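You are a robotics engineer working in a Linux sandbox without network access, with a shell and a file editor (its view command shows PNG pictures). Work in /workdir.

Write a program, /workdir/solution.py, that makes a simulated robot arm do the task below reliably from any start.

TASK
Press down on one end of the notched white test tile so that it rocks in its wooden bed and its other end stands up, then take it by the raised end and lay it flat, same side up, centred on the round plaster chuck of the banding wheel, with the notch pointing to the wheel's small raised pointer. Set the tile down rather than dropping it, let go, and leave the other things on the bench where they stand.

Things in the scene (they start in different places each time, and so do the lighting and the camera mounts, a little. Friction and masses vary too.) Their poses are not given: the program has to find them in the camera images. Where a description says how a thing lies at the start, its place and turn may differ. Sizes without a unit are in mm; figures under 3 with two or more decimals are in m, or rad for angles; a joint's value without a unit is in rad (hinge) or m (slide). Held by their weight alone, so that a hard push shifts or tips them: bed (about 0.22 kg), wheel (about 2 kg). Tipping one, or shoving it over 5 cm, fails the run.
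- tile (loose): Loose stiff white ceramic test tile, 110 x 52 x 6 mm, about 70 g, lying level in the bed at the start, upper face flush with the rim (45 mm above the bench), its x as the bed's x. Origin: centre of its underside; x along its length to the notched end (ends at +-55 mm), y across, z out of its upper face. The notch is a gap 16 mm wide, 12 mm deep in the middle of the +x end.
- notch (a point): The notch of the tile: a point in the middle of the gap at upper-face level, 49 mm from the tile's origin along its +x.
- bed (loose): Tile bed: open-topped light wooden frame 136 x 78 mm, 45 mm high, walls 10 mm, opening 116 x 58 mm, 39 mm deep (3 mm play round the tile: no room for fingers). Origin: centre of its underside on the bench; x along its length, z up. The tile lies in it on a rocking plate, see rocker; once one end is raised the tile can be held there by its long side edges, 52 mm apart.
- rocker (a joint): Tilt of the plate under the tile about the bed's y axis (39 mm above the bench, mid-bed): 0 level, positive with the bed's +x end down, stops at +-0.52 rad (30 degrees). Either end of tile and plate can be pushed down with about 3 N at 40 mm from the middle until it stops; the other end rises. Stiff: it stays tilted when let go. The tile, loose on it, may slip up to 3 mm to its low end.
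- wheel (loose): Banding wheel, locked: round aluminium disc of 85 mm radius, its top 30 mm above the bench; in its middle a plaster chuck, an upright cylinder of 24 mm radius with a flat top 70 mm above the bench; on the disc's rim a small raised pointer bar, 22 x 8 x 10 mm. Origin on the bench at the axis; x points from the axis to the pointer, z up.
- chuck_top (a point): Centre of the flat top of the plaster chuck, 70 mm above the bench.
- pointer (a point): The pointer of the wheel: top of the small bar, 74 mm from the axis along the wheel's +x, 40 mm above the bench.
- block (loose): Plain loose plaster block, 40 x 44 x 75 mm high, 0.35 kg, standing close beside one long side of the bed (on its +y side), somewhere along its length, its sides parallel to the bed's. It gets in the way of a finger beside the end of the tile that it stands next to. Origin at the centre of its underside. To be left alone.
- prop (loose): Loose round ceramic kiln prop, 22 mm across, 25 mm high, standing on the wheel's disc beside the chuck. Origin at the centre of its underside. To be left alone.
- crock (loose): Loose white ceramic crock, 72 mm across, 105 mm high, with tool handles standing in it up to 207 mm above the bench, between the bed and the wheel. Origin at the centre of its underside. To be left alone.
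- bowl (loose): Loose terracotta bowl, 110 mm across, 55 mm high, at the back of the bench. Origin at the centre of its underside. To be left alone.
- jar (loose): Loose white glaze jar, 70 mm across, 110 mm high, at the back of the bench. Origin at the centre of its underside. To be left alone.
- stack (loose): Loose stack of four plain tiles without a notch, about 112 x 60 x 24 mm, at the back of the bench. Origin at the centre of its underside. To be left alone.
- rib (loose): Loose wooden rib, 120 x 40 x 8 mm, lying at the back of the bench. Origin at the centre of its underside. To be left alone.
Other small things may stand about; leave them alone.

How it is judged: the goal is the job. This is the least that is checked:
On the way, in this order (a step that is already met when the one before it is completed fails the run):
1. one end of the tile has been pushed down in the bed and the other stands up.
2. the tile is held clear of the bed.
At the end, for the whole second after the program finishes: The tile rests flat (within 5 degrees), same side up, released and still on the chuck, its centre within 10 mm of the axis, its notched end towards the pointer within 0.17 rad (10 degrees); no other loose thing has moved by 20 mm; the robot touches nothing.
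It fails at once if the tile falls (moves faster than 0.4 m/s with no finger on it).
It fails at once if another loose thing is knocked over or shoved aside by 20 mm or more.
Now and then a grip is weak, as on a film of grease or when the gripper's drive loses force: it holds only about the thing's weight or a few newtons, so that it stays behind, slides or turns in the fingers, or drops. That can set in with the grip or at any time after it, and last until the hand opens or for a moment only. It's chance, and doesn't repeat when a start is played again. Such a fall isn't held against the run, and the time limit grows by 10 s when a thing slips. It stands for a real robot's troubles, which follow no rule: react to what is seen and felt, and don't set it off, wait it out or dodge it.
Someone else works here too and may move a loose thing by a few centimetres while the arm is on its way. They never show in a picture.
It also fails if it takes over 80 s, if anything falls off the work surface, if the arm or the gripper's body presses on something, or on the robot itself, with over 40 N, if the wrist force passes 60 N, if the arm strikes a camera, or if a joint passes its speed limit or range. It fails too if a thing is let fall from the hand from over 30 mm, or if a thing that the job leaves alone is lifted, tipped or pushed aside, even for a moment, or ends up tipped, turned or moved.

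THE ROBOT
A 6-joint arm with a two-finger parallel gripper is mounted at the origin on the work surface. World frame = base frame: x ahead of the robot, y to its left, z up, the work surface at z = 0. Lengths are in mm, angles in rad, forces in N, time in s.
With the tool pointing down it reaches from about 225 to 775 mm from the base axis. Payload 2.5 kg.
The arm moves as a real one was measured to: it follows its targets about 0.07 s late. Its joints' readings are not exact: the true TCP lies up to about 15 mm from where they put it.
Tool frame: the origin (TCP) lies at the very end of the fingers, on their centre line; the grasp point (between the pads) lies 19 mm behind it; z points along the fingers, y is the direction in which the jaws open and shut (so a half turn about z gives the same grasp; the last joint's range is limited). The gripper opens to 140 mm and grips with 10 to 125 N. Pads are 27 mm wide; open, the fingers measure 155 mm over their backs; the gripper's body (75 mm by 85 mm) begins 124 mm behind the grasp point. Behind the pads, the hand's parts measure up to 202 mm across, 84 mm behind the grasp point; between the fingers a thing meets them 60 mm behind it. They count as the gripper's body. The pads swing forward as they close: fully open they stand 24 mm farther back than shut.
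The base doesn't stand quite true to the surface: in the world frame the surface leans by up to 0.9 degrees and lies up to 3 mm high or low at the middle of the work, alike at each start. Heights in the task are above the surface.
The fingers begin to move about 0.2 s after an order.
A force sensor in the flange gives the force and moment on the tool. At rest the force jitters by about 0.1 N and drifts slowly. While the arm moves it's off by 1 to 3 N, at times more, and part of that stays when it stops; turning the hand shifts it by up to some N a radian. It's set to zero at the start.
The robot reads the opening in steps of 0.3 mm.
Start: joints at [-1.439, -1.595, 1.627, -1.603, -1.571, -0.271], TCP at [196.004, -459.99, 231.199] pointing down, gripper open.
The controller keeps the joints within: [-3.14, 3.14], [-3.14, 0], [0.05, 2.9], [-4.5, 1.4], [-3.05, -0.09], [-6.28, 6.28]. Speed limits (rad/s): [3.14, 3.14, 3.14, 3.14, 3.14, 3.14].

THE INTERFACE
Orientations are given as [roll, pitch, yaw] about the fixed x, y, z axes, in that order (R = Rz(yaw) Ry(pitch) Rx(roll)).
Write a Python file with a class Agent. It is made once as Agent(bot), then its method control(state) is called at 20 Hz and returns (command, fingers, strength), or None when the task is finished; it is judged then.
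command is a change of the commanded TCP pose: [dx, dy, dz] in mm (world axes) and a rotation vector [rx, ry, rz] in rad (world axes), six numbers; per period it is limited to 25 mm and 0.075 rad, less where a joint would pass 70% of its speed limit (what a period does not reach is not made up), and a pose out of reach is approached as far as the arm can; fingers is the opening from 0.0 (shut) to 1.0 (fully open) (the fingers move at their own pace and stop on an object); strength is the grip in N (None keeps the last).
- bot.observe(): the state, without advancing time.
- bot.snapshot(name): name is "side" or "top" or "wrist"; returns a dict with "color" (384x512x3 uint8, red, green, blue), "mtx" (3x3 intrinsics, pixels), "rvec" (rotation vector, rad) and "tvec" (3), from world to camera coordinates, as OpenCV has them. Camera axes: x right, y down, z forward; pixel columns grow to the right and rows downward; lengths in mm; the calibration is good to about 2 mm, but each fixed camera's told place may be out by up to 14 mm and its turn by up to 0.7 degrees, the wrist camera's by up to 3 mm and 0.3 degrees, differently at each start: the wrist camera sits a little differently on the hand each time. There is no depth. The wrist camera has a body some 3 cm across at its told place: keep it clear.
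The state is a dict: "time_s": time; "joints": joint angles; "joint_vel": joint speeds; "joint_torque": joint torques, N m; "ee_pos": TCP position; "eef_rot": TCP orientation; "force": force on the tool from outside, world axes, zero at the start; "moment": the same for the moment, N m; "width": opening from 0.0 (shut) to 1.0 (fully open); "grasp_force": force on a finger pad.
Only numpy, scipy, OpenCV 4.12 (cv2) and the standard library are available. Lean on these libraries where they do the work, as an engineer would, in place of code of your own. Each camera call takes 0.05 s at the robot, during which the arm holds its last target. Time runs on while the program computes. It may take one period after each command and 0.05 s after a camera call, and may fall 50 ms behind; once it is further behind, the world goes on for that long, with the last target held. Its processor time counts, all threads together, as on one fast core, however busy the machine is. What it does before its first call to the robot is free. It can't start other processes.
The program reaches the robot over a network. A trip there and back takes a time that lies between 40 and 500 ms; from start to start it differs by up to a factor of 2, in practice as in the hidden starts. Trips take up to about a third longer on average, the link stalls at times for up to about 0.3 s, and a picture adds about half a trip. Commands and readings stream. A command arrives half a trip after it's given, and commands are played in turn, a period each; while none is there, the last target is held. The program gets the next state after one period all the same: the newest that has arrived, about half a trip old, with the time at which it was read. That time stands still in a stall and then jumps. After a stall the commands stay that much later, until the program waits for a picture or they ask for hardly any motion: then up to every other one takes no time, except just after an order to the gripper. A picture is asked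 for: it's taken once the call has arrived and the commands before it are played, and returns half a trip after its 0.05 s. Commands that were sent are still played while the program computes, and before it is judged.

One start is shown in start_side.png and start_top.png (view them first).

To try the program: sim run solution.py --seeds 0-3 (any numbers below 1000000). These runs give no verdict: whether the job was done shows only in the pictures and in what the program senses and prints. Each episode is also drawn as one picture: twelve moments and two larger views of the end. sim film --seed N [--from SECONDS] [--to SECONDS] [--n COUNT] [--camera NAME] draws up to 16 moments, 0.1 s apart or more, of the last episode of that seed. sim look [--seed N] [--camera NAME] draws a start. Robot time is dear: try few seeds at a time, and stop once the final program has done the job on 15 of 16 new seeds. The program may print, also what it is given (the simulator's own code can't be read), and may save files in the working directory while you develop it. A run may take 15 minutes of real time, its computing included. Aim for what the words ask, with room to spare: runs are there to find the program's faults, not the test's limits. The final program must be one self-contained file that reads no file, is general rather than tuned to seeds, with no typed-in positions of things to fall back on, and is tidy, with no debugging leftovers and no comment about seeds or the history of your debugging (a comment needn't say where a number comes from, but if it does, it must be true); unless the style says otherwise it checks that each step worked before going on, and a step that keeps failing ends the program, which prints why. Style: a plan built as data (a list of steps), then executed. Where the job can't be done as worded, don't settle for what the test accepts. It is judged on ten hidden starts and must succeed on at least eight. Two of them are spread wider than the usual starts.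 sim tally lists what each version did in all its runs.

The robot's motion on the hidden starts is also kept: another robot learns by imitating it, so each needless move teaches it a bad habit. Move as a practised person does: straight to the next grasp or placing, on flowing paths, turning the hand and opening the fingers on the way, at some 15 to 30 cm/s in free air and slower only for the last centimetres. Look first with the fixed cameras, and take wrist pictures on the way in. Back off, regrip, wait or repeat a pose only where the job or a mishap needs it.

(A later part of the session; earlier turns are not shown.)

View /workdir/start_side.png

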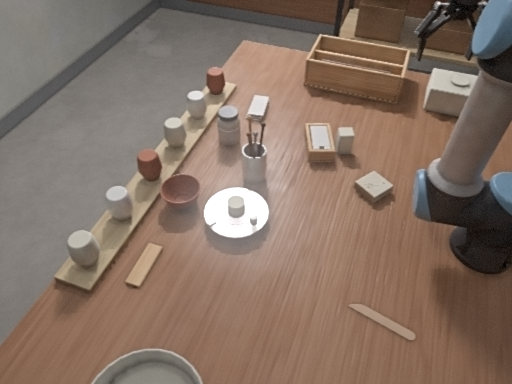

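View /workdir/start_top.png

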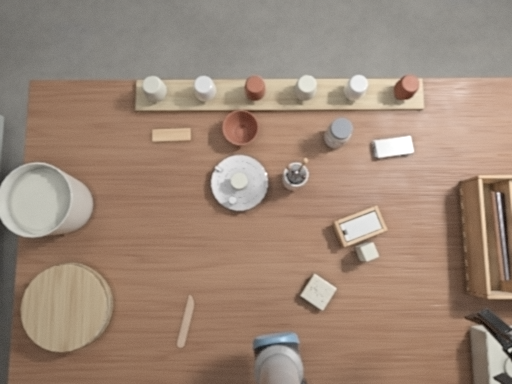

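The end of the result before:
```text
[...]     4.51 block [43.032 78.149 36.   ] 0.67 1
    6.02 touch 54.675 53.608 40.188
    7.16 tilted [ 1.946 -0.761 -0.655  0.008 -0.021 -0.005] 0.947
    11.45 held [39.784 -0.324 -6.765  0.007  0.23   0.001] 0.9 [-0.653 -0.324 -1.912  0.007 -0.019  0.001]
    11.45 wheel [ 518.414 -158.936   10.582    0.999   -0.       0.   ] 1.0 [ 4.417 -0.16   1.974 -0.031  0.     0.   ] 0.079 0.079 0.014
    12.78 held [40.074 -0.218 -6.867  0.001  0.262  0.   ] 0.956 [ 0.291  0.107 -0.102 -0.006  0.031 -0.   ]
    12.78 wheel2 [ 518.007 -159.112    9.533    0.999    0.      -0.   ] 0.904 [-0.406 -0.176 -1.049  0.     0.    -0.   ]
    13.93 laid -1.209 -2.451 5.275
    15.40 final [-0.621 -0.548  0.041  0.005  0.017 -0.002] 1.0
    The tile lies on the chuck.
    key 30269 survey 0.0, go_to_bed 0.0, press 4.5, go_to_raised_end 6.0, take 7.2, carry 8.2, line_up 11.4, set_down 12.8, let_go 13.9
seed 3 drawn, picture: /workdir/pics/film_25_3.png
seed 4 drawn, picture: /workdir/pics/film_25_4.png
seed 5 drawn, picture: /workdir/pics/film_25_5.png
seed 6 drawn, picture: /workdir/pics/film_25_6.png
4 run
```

```bash
cd /workdir/dev; python3 show.py 3 4 5 6
```

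View /workdir/pics/a.png

View /workdir/pics/film_25_6.png

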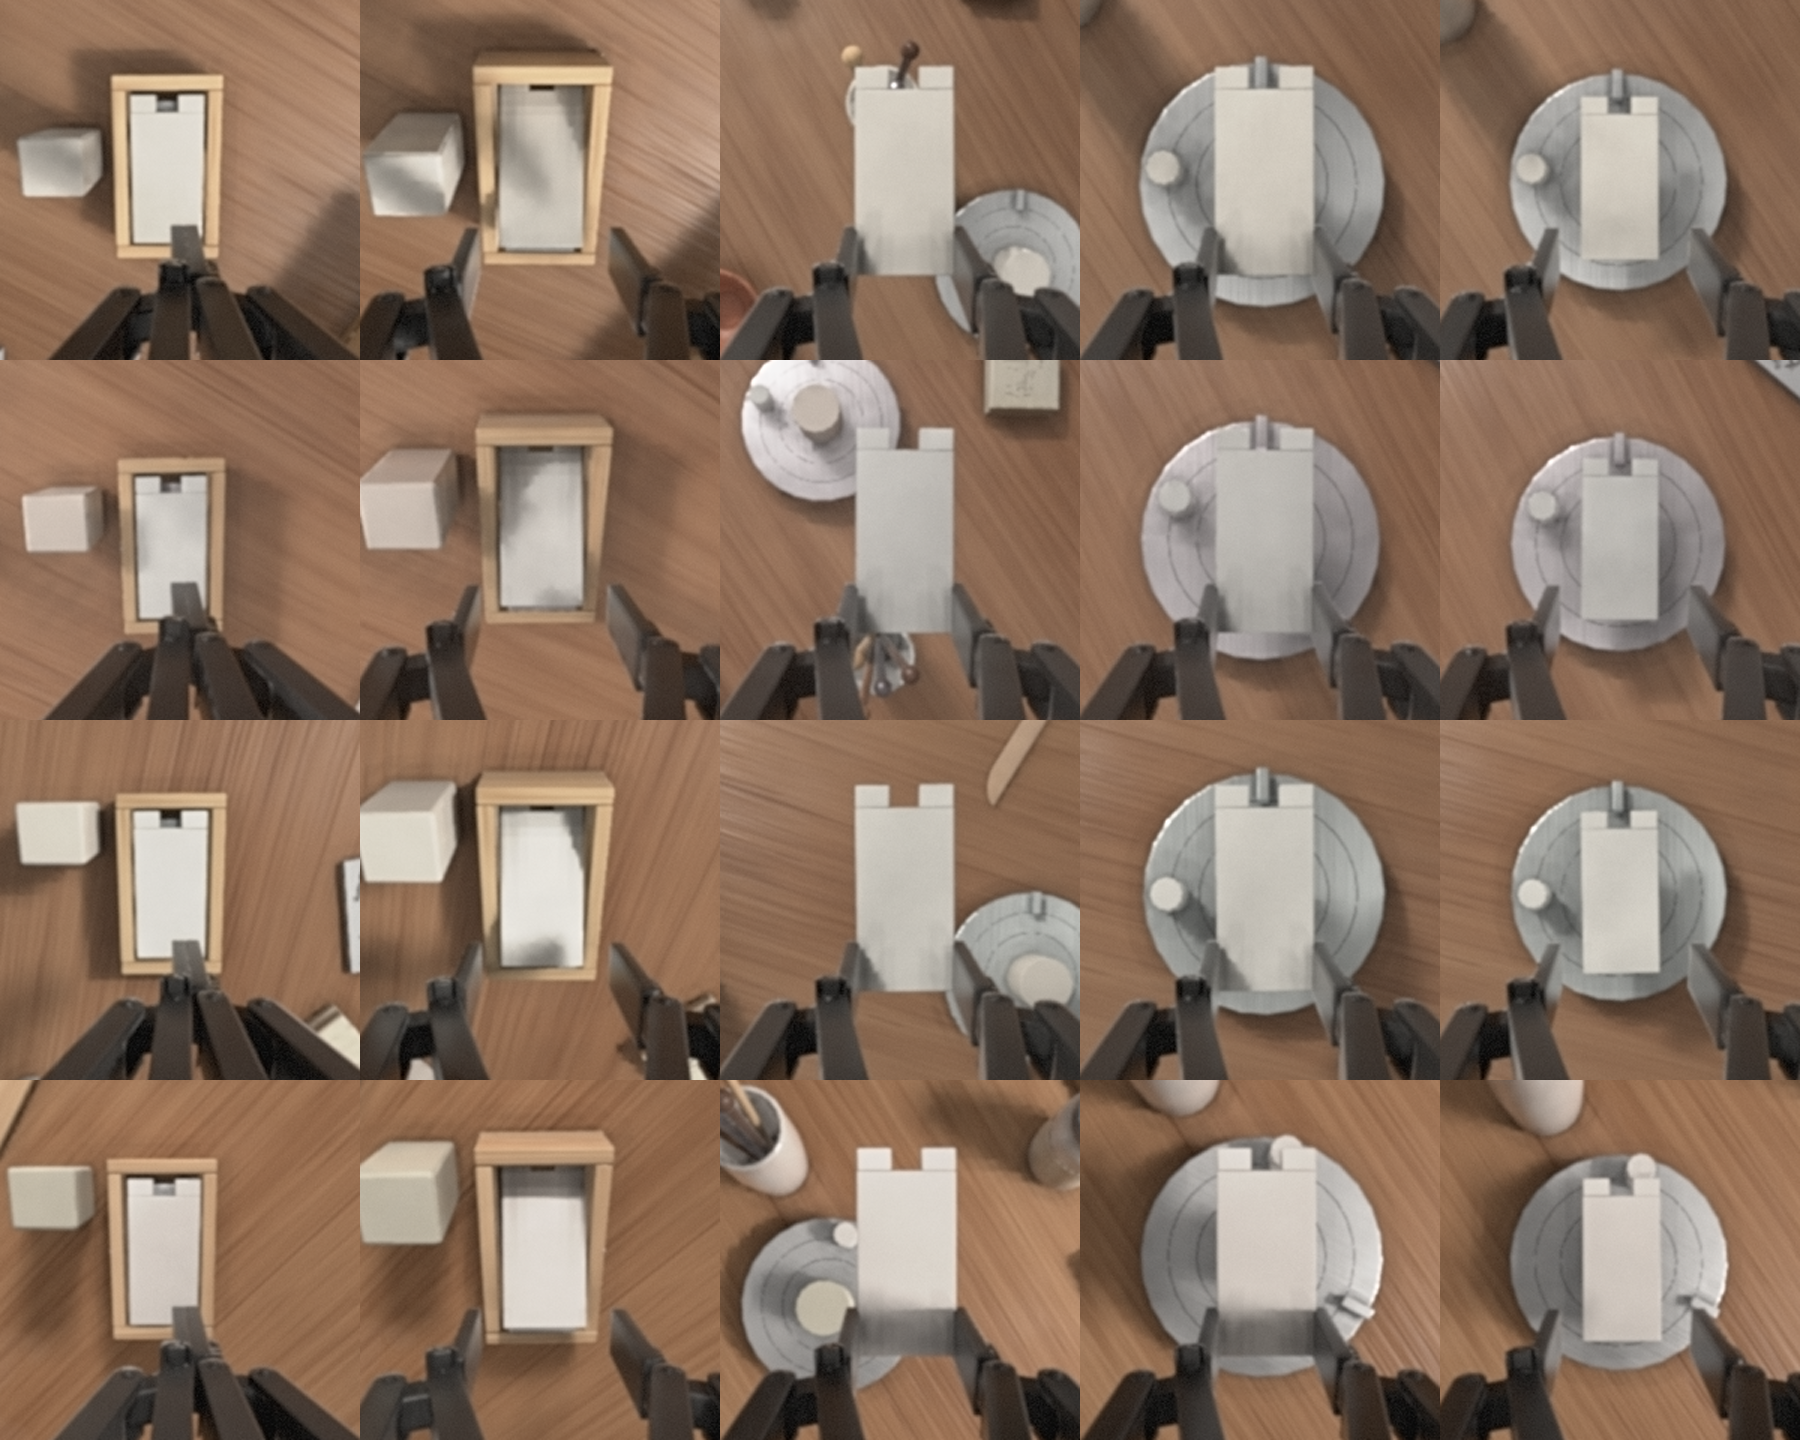

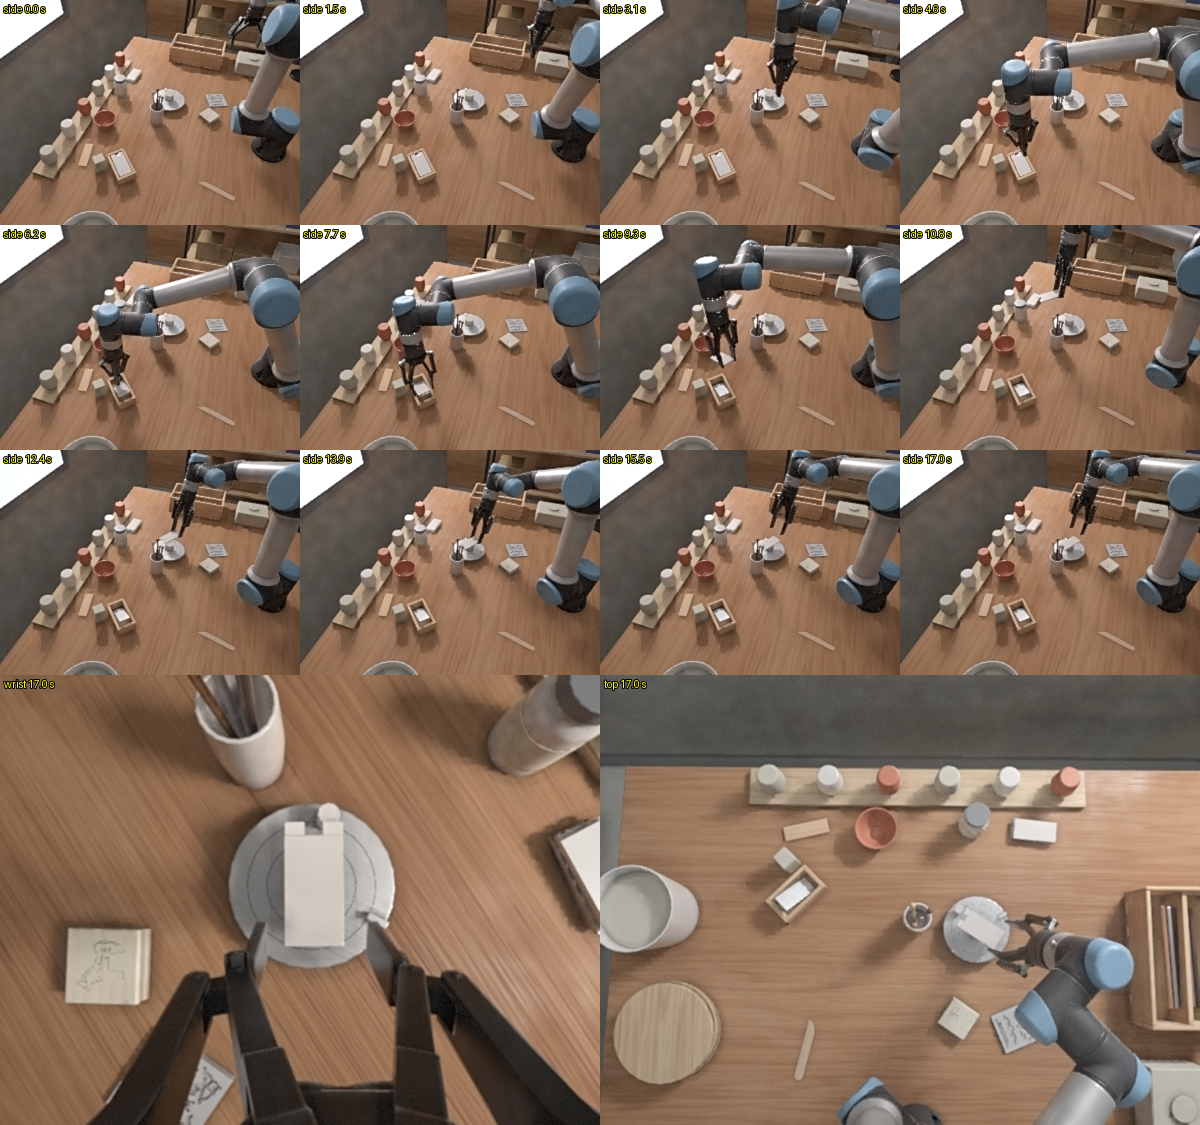

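```bash
cd /workdir; mkdir -p looks; for s in $(seq 100 147); do f=$(sim look --seed $s --camera top | sed 's/picture: //'); mv $f looks/t$s.png; done; cd dev; cat > t8.py <<'E'
from lib import *
import glob
def tops():
    out=[View.of(load(s)['top']) for s in range(12)]
    ref=load(1)['top']
    for f in sorted(glob.glob('../looks/t*.png')): out.append(View.of({**ref,'color':cv2.imread(f)[...,::-1]}))
    return out
def ev2(view,wheel):
    radii=np.arange(66.0,83.0,2.0)[:,None]
    ring = wheel[:3] + np.stack(np.broadcast_arrays(radii * np.cos(BEARINGS), radii * np.sin(BEARINGS), POINTER_Z - 1), -1)
    grey=np.log(brightness(view.colors(ring))+10)
    g=np.roll(grey,-1,1)-np.roll(grey,1,1)
    lo,hi=np.percentile(g,(20,80),axis=0)
    c=ndimage.maximum_filter1d(np.maximum(np.maximum(lo,-hi),0),5,mode='wrap')
    e=ndimage.uniform_filter1d(np.sqrt(np.roll(c,3)*np.roll(c,-3)),3,mode='wrap')
    seen = ndimage.minimum_filter1d(view.sees(ring).all(0), 15, mode="wrap")
    return e*seen
def second(e): return np.roll(e,-e.argmax())[15:-15].max()
if __name__=='__main__':
  ims=[]
  for i,v in enumerate(tops()):
    w=find_wheel(v,(520,0),(300,520),0,20).pose
    a,b=pointer_evidence(v,w),ev2(v,w)
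    X,Y=np.meshgrid(np.arange(100,-100,-1.15),np.arange(100,-100,-1.15),indexing='ij')
    im=v.colors(w[:3]+np.stack([X,Y,0*X+38],-1))[...,::-1].astype('u1').copy()
    for e,c,r in((a,(0,0,255),93),(b,(255,0,0),97)):
        k=BEARINGS[e.argmax()]; cv2.circle(im,(int((100-r*np.sin(k))/1.15),int((100-r*np.cos(k))/1.15)),3,c,-1)
    cv2.putText(im,'%d %.1f %.1f'%(i,a.max()/second(a),b.max()/(second(b)+1e-4)),(0,12),0,.45,(0,0,0)); ims.append(im)
  cv2.imwrite('../pics/a.png',np.vstack([np.hstack(ims[i*10:i*10+10]) for i in range(6)]))
  for s in range(7):
    log,sh=run(s)
    for x in sh:
        if x[0] not in('carry','line_up','let_go'): continue
        iw,ih,h=views(x); m=x[4]
        if x[0]=='let_go': iw.hide(apply(frame(m['wheel']+[0,0,70,0,0,0]),TILE_CORNERS))
        else: ih.hide(apply(frame(fit_tile(ih,tile_outline(int(m['notch'])),m['held'],(3,1,3,.01,.05,.01),5,True).pose),TILE_CORNERS)); iw.hidden=ih.hidden
        w=find_wheel(iw,m['wheel'][:2],(110,110),m['wheel'][2],10).pose
        print(s,x[0],[(int(e.argmax()),round(float(e.max()),3),round(float(second(e)),3)) for e in(pointer_evidence(iw,w),ev2(iw,w))])
E
python3 t8.py
```

View /workdir/pics/a.png

```text
0 carry [(87, 0.263, 0.019), (88, 0.271, 0.026)]
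0 line_up [(89, 0.135, 0.053), (88, 0.155, 0.034)]
0 let_go [(86, 0.202, 0.047), (88, 0.192, 0.02)]
0 let_go [(308, 0.011, 0.006), (348, 0.018, 0.017)]
1 carry [(326, 0.253, 0.046), (327, 0.181, 0.021)]
1 line_up [(153, 0.033, 0.031), (156, 0.013, 0.007)]
1 let_go [(288, 0.026, 0.023), (55, 0.017, 0.008)]
1 let_go [(314, 0.035, 0.028), (308, 0.055, 0.047)]
2 carry [(192, 0.335, 0.084), (197, 0.247, 0.032)]
2 line_up [(248, 0.037, 0.032), (34, 0.041, 0.026)]
2 let_go [(250, 0.032, 0.027), (155, 0.023, 0.015)]
2 let_go [(352, 0.232, 0.022), (353, 0.151, 0.028)]
3 carry [(234, 0.225, 0.02), (236, 0.158, 0.013)]
3 line_up [(327, 0.064, 0.045), (131, 0.027, 0.025)]
3 let_go [(326, 0.054, 0.033), (63, 0.054, 0.019)]
3 let_go [(120, 0.048, 0.014), (219, 0.055, 0.027)]
4 carry [(238, 0.197, 0.033), (238, 0.17, 0.024)]
4 line_up [(297, 0.039, 0.036), (294, 0.019, 0.014)]
4 let_go [(298, 0.04, 0.039), (60, 0.045, 0.021)]
4 let_go [(30, 0.019, 0.012), (42, 0.038, 0.02)]
5 carry [(193, 0.287, 0.029), (195, 0.165, 0.01)]
5 line_up [(297, 0.043, 0.034), (99, 0.02, 0.014)]
5 let_go [(295, 0.037, 0.027), (17, 0.027, 0.012)]
5 let_go [(223, 0.109, 0.065), (34, 0.164, 0.064)]
6 carry [(59, 0.079, 0.014), (54, 0.061, 0.051)]
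6 line_up [(298, 0.269, 0.021), (299, 0.261, 0.033)]
6 let_go [(312, 0.024, 0.02), (311, 0.022, 0.016)]
6 let_go [(291, 0.051, 0.028), (285, 0.046, 0.026)]
```

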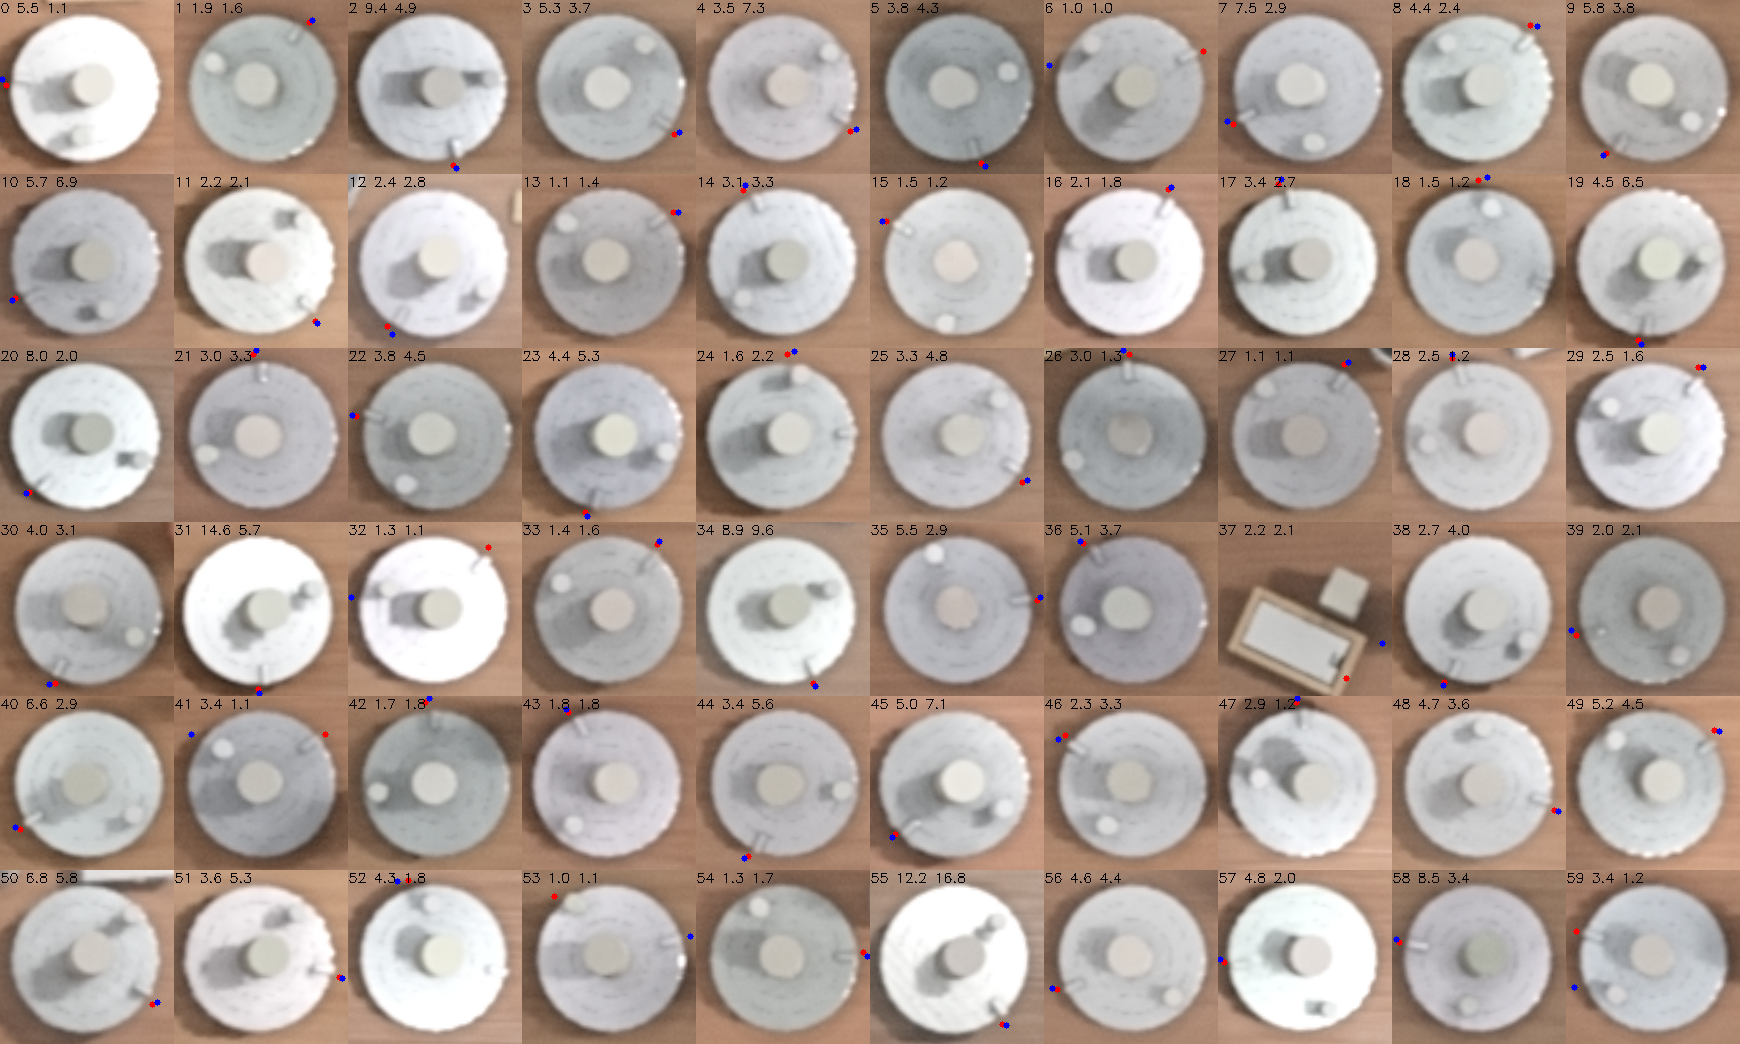

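```bash
cd /workdir/dev; cat > t9.py <<'E'
from t8 import *
def warm(view,wheel):
    radii=np.arange(46.0,71.0,2.0)[:,None]
    ring = wheel[:3] + np.stack(np.broadcast_arrays(radii * np.cos(BEARINGS), radii * np.sin(BEARINGS), 52), -1)
    c=view.colors(ring); seen=view.sees(ring)
    w=(c[...,0]+c[...,1])/2-c[...,2]
    w=np.where(seen,np.minimum(w-np.median(w[seen]),15),0)
    return ndimage.uniform_filter(w,(7,13),mode=('constant','wrap')).max(0)
ims=[]
for i,v in enumerate(tops()):
    w=find_wheel(v,(520,0),(300,520),0,20).pose
    a,b=pointer_evidence(v,w),warm(v,w)
    a=a*(abs(wrap(BEARINGS-BEARINGS[b.argmax()]))>.45)
    X,Y=np.meshgrid(np.arange(100,-100,-1.15),np.arange(100,-100,-1.15),indexing='ij')
    im=v.colors(w[:3]+np.stack([X,Y,0*X+38],-1))[...,::-1].astype('u1').copy()
    for e,c,r in((a,(0,0,255),93),(b,(255,0,0),97)):
        k=BEARINGS[e.argmax()]; cv2.circle(im,(int((100-r*np.sin(k))/1.15),int((100-r*np.cos(k))/1.15)),3,c,-1)
    cv2.putText(im,'%d %.1f %.1f %.1f'%(i,a.max()/second(a),b.max(),np.roll(b,-b.argmax())[25:-25].max()),(0,12),0,.45,(0,0,0)); ims.append(im)
    if i==37: cv2.imwrite('../pics/b.png',cv2.resize(v.image[...,::-1].astype('u1'),None,fx=2,fy=2))
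cv2.imwrite('../pics/a.png',np.vstack([np.hstack(ims[i*10:i*10+10]) for i in range(6)]))
for s in range(7):
    log,sh=run(s)
    for x in sh[:-1]:
        if x[0] not in('carry','line_up'): continue
        iw,ih,h=views(x); m=x[4]
        ih.hide(apply(frame(fit_tile(ih,tile_outline(int(m['notch'])),m['held'],(3,1,3,.01,.05,.01),5,True).pose),TILE_CORNERS)); iw.hidden=ih.hidden
        w=find_wheel(iw,m['wheel'][:2],(110,110),m['wheel'][2],10).pose
        print(s,x[0],[(int(e.argmax()),round(float(e.max()),3),round(float(second(e)),3)) for e in(pointer_evidence(iw,w),warm(iw,w))])
E
python3 t9.py
```

View /workdir/pics/a.png

View /workdir/pics/b.png

```text
0 carry [(87, 0.263, 0.019), (176, 6.573, 3.207)]
0 line_up [(89, 0.135, 0.053), (170, 6.987, 1.085)]
1 carry [(326, 0.253, 0.046), (64, 5.605, 0.517)]
1 line_up [(153, 0.033, 0.031), (63, 5.439, 1.313)]
2 carry [(192, 0.335, 0.084), (278, 6.037, 1.545)]
2 line_up [(248, 0.037, 0.032), (281, 4.595, 1.358)]
3 carry [(234, 0.225, 0.02), (167, 0.631, 0.321)]
3 line_up [(327, 0.064, 0.045), (320, 10.362, 0.476)]
4 carry [(238, 0.197, 0.033), (309, 4.205, 0.866)]
4 line_up [(297, 0.039, 0.036), (308, 3.804, 0.636)]
5 carry [(193, 0.287, 0.029), (110, 0.386, 0.379)]
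5 line_up [(297, 0.043, 0.034), (285, 7.764, 0.426)]
6 carry [(59, 0.079, 0.014), (45, 6.891, 0.436)]
6 line_up [(298, 0.269, 0.021), (345, 0.943, 0.877)]
```

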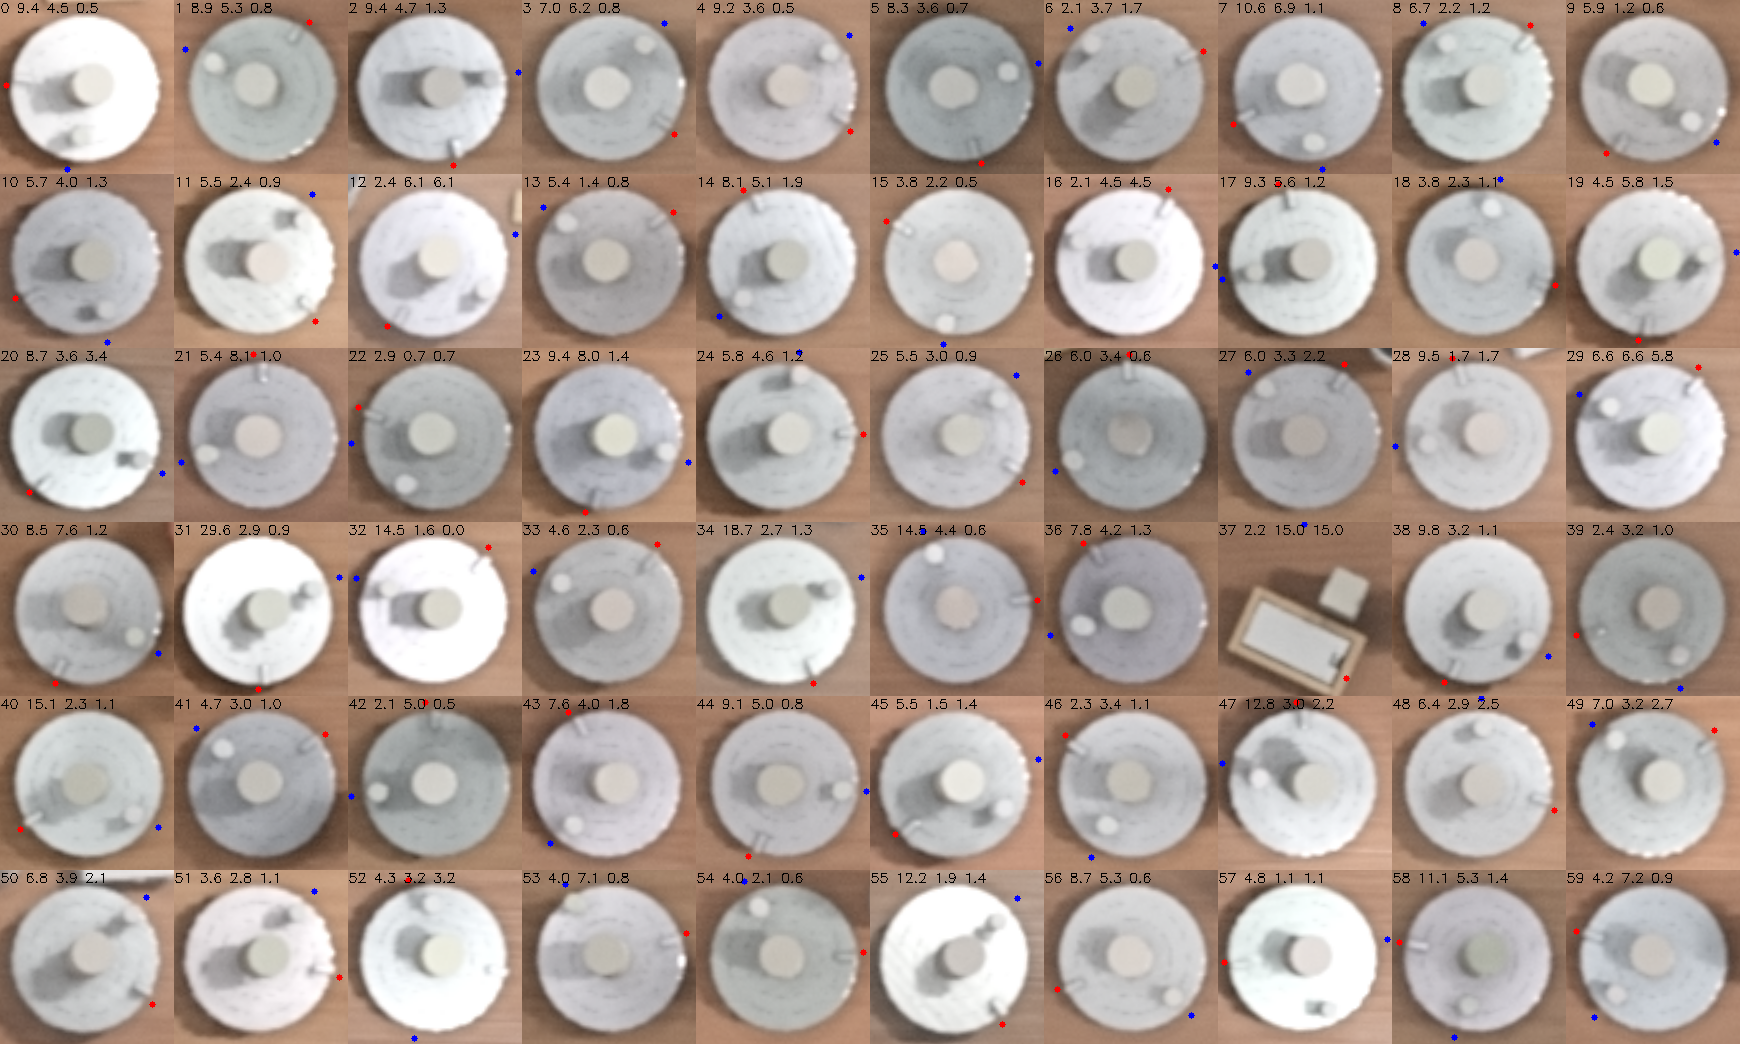

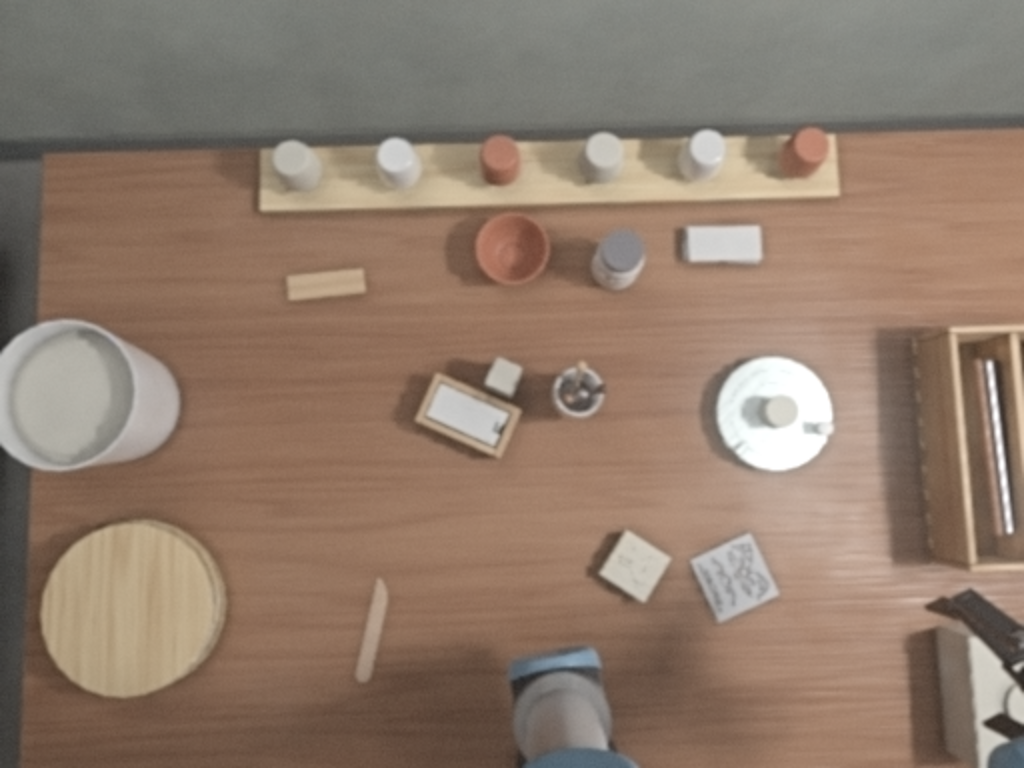

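```bash
cd /workdir/dev; python3 - <<'E'
s=open('part1.py').read()
a=s.index('def find_wheel'); b=s.index('def find_crock')
s=s[:a]+'''def find_wheel(view, centre, half_size, z, spread_z):
    area = Map(view, centre, half_size, z + DISC_Z, lambda colors: pallor(colors) / 255)
    fits = [fit_disc(view, np.r_[area.points[cell][:2], z, 0, 0, 0], spread_z, (10, 5, 3, 2))
            for cell in area.peaks(area.discs(DISC_RADIUS), 3)]
    return max(fits, key=lambda fit: fit.support)


'''+s[b:]
a=s.index('def pointer_evidence'); b=s.index('def pointer_bearing')
s=s[:a]+'''def ring(wheel, inner, outer, z):
    """Points on circles about the wheel's axis: a row for each radius, a column for each bearing."""
    radii = np.arange(inner, outer + 1, 2.0)[:, None]
    return wheel[:3] + np.stack(np.broadcast_arrays(radii * np.cos(BEARINGS), radii * np.sin(BEARINGS), z), -1)


def prop_evidence(view, wheel):
    """For each bearing, by how many grey levels something there is creamier than the metal disc."""
    points = ring(wheel, 46, 70, PROP_Z - 3)
    colors, seen = view.colors(points), view.sees(points)
    if not seen.any():
        return np.zeros(len(BEARINGS))
    cream = colors[..., :2].mean(-1) - colors[..., 2]
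    cream = seen * np.minimum(cream - np.median(cream[seen]), 15)
    cream = ndimage.uniform_filter(cream, (7, 13), mode=("constant", "wrap")).max(0)
    return cream - ndimage.grey_opening(cream, 45, mode="wrap")


def pointer_evidence(view, wheel):
    """For each bearing, how strongly a narrow radial bar that is not the prop shows near the rim."""
    points = ring(wheel, 66, 80, POINTER_Z - 2)
    grey = np.log(brightness(view.colors(points)) + 10)
    narrow = (ndimage.grey_closing(grey, (1, 11), mode="wrap")
              - ndimage.grey_opening(grey, (1, 11), mode="wrap"))
    evidence = np.percentile(ndimage.uniform_filter1d(narrow, 7, mode="wrap"), 25, axis=0)
    seen = ndimage.minimum_filter1d(view.sees(points).all(0), 15, mode="wrap")
    prop = ndimage.maximum_filter1d(prop_evidence(view, wheel), 41, mode="wrap")
    return evidence * seen / (1 + (prop / 2) ** 2)


'''+s[b:]
s=s.replace("DISC_RADIUS, DISC_Z, POINTER_Z, CHUCK_Z = 85.0, 30.0, 40.0, 70.0","DISC_RADIUS, DISC_Z, POINTER_Z, PROP_Z, CHUCK_Z = 85.0, 30.0, 40.0, 55.0, 70.0")
open('part1.py','w').write(s)

s=open('part3.py').read()
s=s.replace("self.pointer_evidence = 0.7 * pointer_evidence(top, self.wheel)","self.pointer_evidence = pointer_evidence(top, self.wheel)")
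a=s.index("        view.hide(np.r_[self.crock"); b=s.index("    def line_up")
s=s[:a]+'''        self.wheel = wheel
        clarity = self.update_pointer(view)
        if clarity < (POINTER_PRIOR if self.viewpoints else POINTER_CLEAR):
            self.viewpoints.append(self.pose)
            raise Setback("the pointer is not to be seen", "carry on")

'''+s[b:]
s=s.replace('''    def feel_tile(self):''','''    def update_pointer(self, view):
        """Turn the wheel's frame to the pointer, going by this picture and, less, by the earlier ones."""
        earlier = POINTER_PRIOR * self.pointer_evidence / (self.pointer_evidence.max() + 1e-9)
        self.pointer_evidence = pointer_evidence(view, self.wheel) + earlier
        self.wheel[3] = pointer_bearing(view, self.wheel, BEARINGS[self.pointer_evidence.argmax()])
        self.note("wheel", self.wheel, self.pointer_evidence.max(), np.roll(self.pointer_evidence, -self.pointer_evidence.argmax())[15:-15].max(), earlier.argmax(), self.pointer_evidence.argmax())
        return self.pointer_evidence.max()

    def feel_tile(self):''')
s=s.replace('''        in_hand.hide(apply(frame(self.held), TILE_CORNERS))
        return view''','''        in_hand.hide(apply(frame(self.held), TILE_CORNERS))
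        view.hide(np.r_[self.crock, self.bench_z] + box((-45, 45), (-45, 45), (CROCK_RIM_Z, CROCK_TOP_Z)))
        return view''').replace("measure how the tile sits in the hand, and mask it.","measure how the tile sits in the hand, and mask it and the crock.")
s=s.replace('''            raise Setback("the wheel has moved", "carry on")
        self.wheel = wheel
''','''            raise Setback("the wheel has moved", "carry on")
        self.wheel = wheel
        evidence = pointer_evidence(view, wheel)
        if evidence.max() > POINTER_CLEAR and abs(wrap(BEARINGS[evidence.argmax()] - wheel[3])) > 0.12:
            self.update_pointer(view)
            raise Setback("the pointer lies elsewhere", "place")
''')
s=s.replace("MAX_FAILURES = 3","POINTER_PRIOR, POINTER_CLEAR = 0.08, 0.125    # evidence lent by earlier pictures, and enough to go by\nMAX_FAILURES = 3")
open('part3.py','w').write(s)
E
cat > t9.py <<'E'
from t8 import *
import time
ims=[];ims2=[]
for i,v in enumerate(tops()):
    t=time.process_time()
    w,sup=find_wheel(v,(520,0),(300,520),0,20 if i>11 else FIXED)
    a=pointer_evidence(v,w); bed=find_bed(v,(520,0),(300,520)); cr=find_crock(v,bed,w); bl=find_block(v,bed)
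    print(i,round(sup,2),round(float(a.max()/second(a)),1),bed[:2].round(),w[:2].round(),'dcrock',np.hypot(*(cr-bed[:2])).round(),np.hypot(*(cr-w[:2])).round(),bl[0][:2].round(),round(time.process_time()-t,2))
    im=v.image[...,::-1].astype('u1').copy()
    k=BEARINGS[a.argmax()]
    for p,c in((w[:3]+[95*np.cos(k),95*np.sin(k),38],(0,0,255)),(np.r_[cr,105],(0,255,0)),(shifted(bed,x=75)[:3],(255,0,0))):
        cv2.circle(im,tuple(int(round(x)) for x in v.project(p[None])[0]),2,c,-1)
    im=im[105:265,100:440]; cv2.putText(im,str(i),(0,12),0,.45,(0,0,0)); ims.append(im)
cv2.imwrite('../pics/a.png',np.vstack([np.hstack(ims[i*5:i*5+5]) for i in range(12)]))
for s in range(7):
    log,sh=run(s)
    for x in sh[:-1]:
        if x[0] not in('carry','line_up'): continue
        iw,ih,h=views(x); m=x[4]
        ih.hide(apply(frame(fit_tile(ih,tile_outline(int(m['notch'])),m['held'],(3,1,3,.01,.05,.01),5,True).pose),TILE_CORNERS)); iw.hidden=ih.hidden
        w=find_wheel(iw,m['wheel'][:2],(110,110),m['wheel'][2],10).pose
        print(s,x[0],[(int(e.argmax()),round(float(e.max()),3),round(float(second(e)),3)) for e in(pointer_evidence(iw,w),)])
E
python3 t9.py
```

View /workdir/pics/a.png

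```text
0 0.88 7.3 [521. 308.] [ 594. -301.] dcrock 298.0 329.0 [-43.  76.] 0.12
1 1.0 8.2 [ 491. -156.] [588. 328.] dcrock 195.0 335.0 [27. 70.] 0.12
2 0.95 9.2 [465. 223.] [ 448. -327.] dcrock 203.0 376.0 [16. 74.] 0.12
3 0.98 7.4 [ 565. -345.] [446. 196.] dcrock 338.0 216.0 [ 9. 78.] 0.12
4 0.99 9.6 [501. 342.] [ 494. -177.] dcrock 300.0 241.0 [26. 79.] 0.12
5 1.0 9.4 [ 465. -237.] [443. 358.] dcrock 262.0 361.0 [41. 78.] 0.12
6 0.96 3.0 [597. 308.] [ 514. -159.] dcrock 315.0 160.0 [44. 78.] 0.11
7 0.99 9.5 [ 556. -301.] [534. 348.] dcrock 290.0 372.0 [-5. 74.] 0.11
8 0.82 6.2 [491. 209.] [ 568. -235.] dcrock 289.0 211.0 [-34.  78.] 0.12
9 0.98 4.3 [ 622. -235.] [603. 242.] dcrock 225.0 267.0 [29. 81.] 0.11
10 1.0 5.1 [565. 192.] [ 489. -225.] dcrock 151.0 273.0 [23. 77.] 0.11
11 0.93 4.2 [558. 277.] [ 348. -283.] dcrock 307.0 363.0 [-11.  76.] 0.12
12 1.0 4.4 [595. 240.] [ 683. -169.] dcrock 222.0 197.0 [ 9. 75.] 0.12
13 1.0 1.4 [ 399. -268.] [515. 235.] dcrock 326.0 208.0 [-42.  80.] 0.12
14 1.0 8.0 [439. 280.] [ 501. -168.] dcrock 356.0 210.0 [ 5. 78.] 0.11
15 0.97 3.0 [ 698. -199.] [478. 148.] dcrock 249.0 163.0 [43. 74.] 0.11
Traceback (most recent call last):
  File "/workdir/dev/t9.py", line 7, in <module>
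    a=pointer_evidence(v,w); bed=find_bed(v,(520,0),(300,520)); cr=find_crock(v,bed,w); bl=find_block(v,bed)
                                                                   ~~~~~~~~~~^^^^^^^^^
  File "<string>", line 393, in find_crock
TypeError: 'NoneType' object is not subscriptable
```

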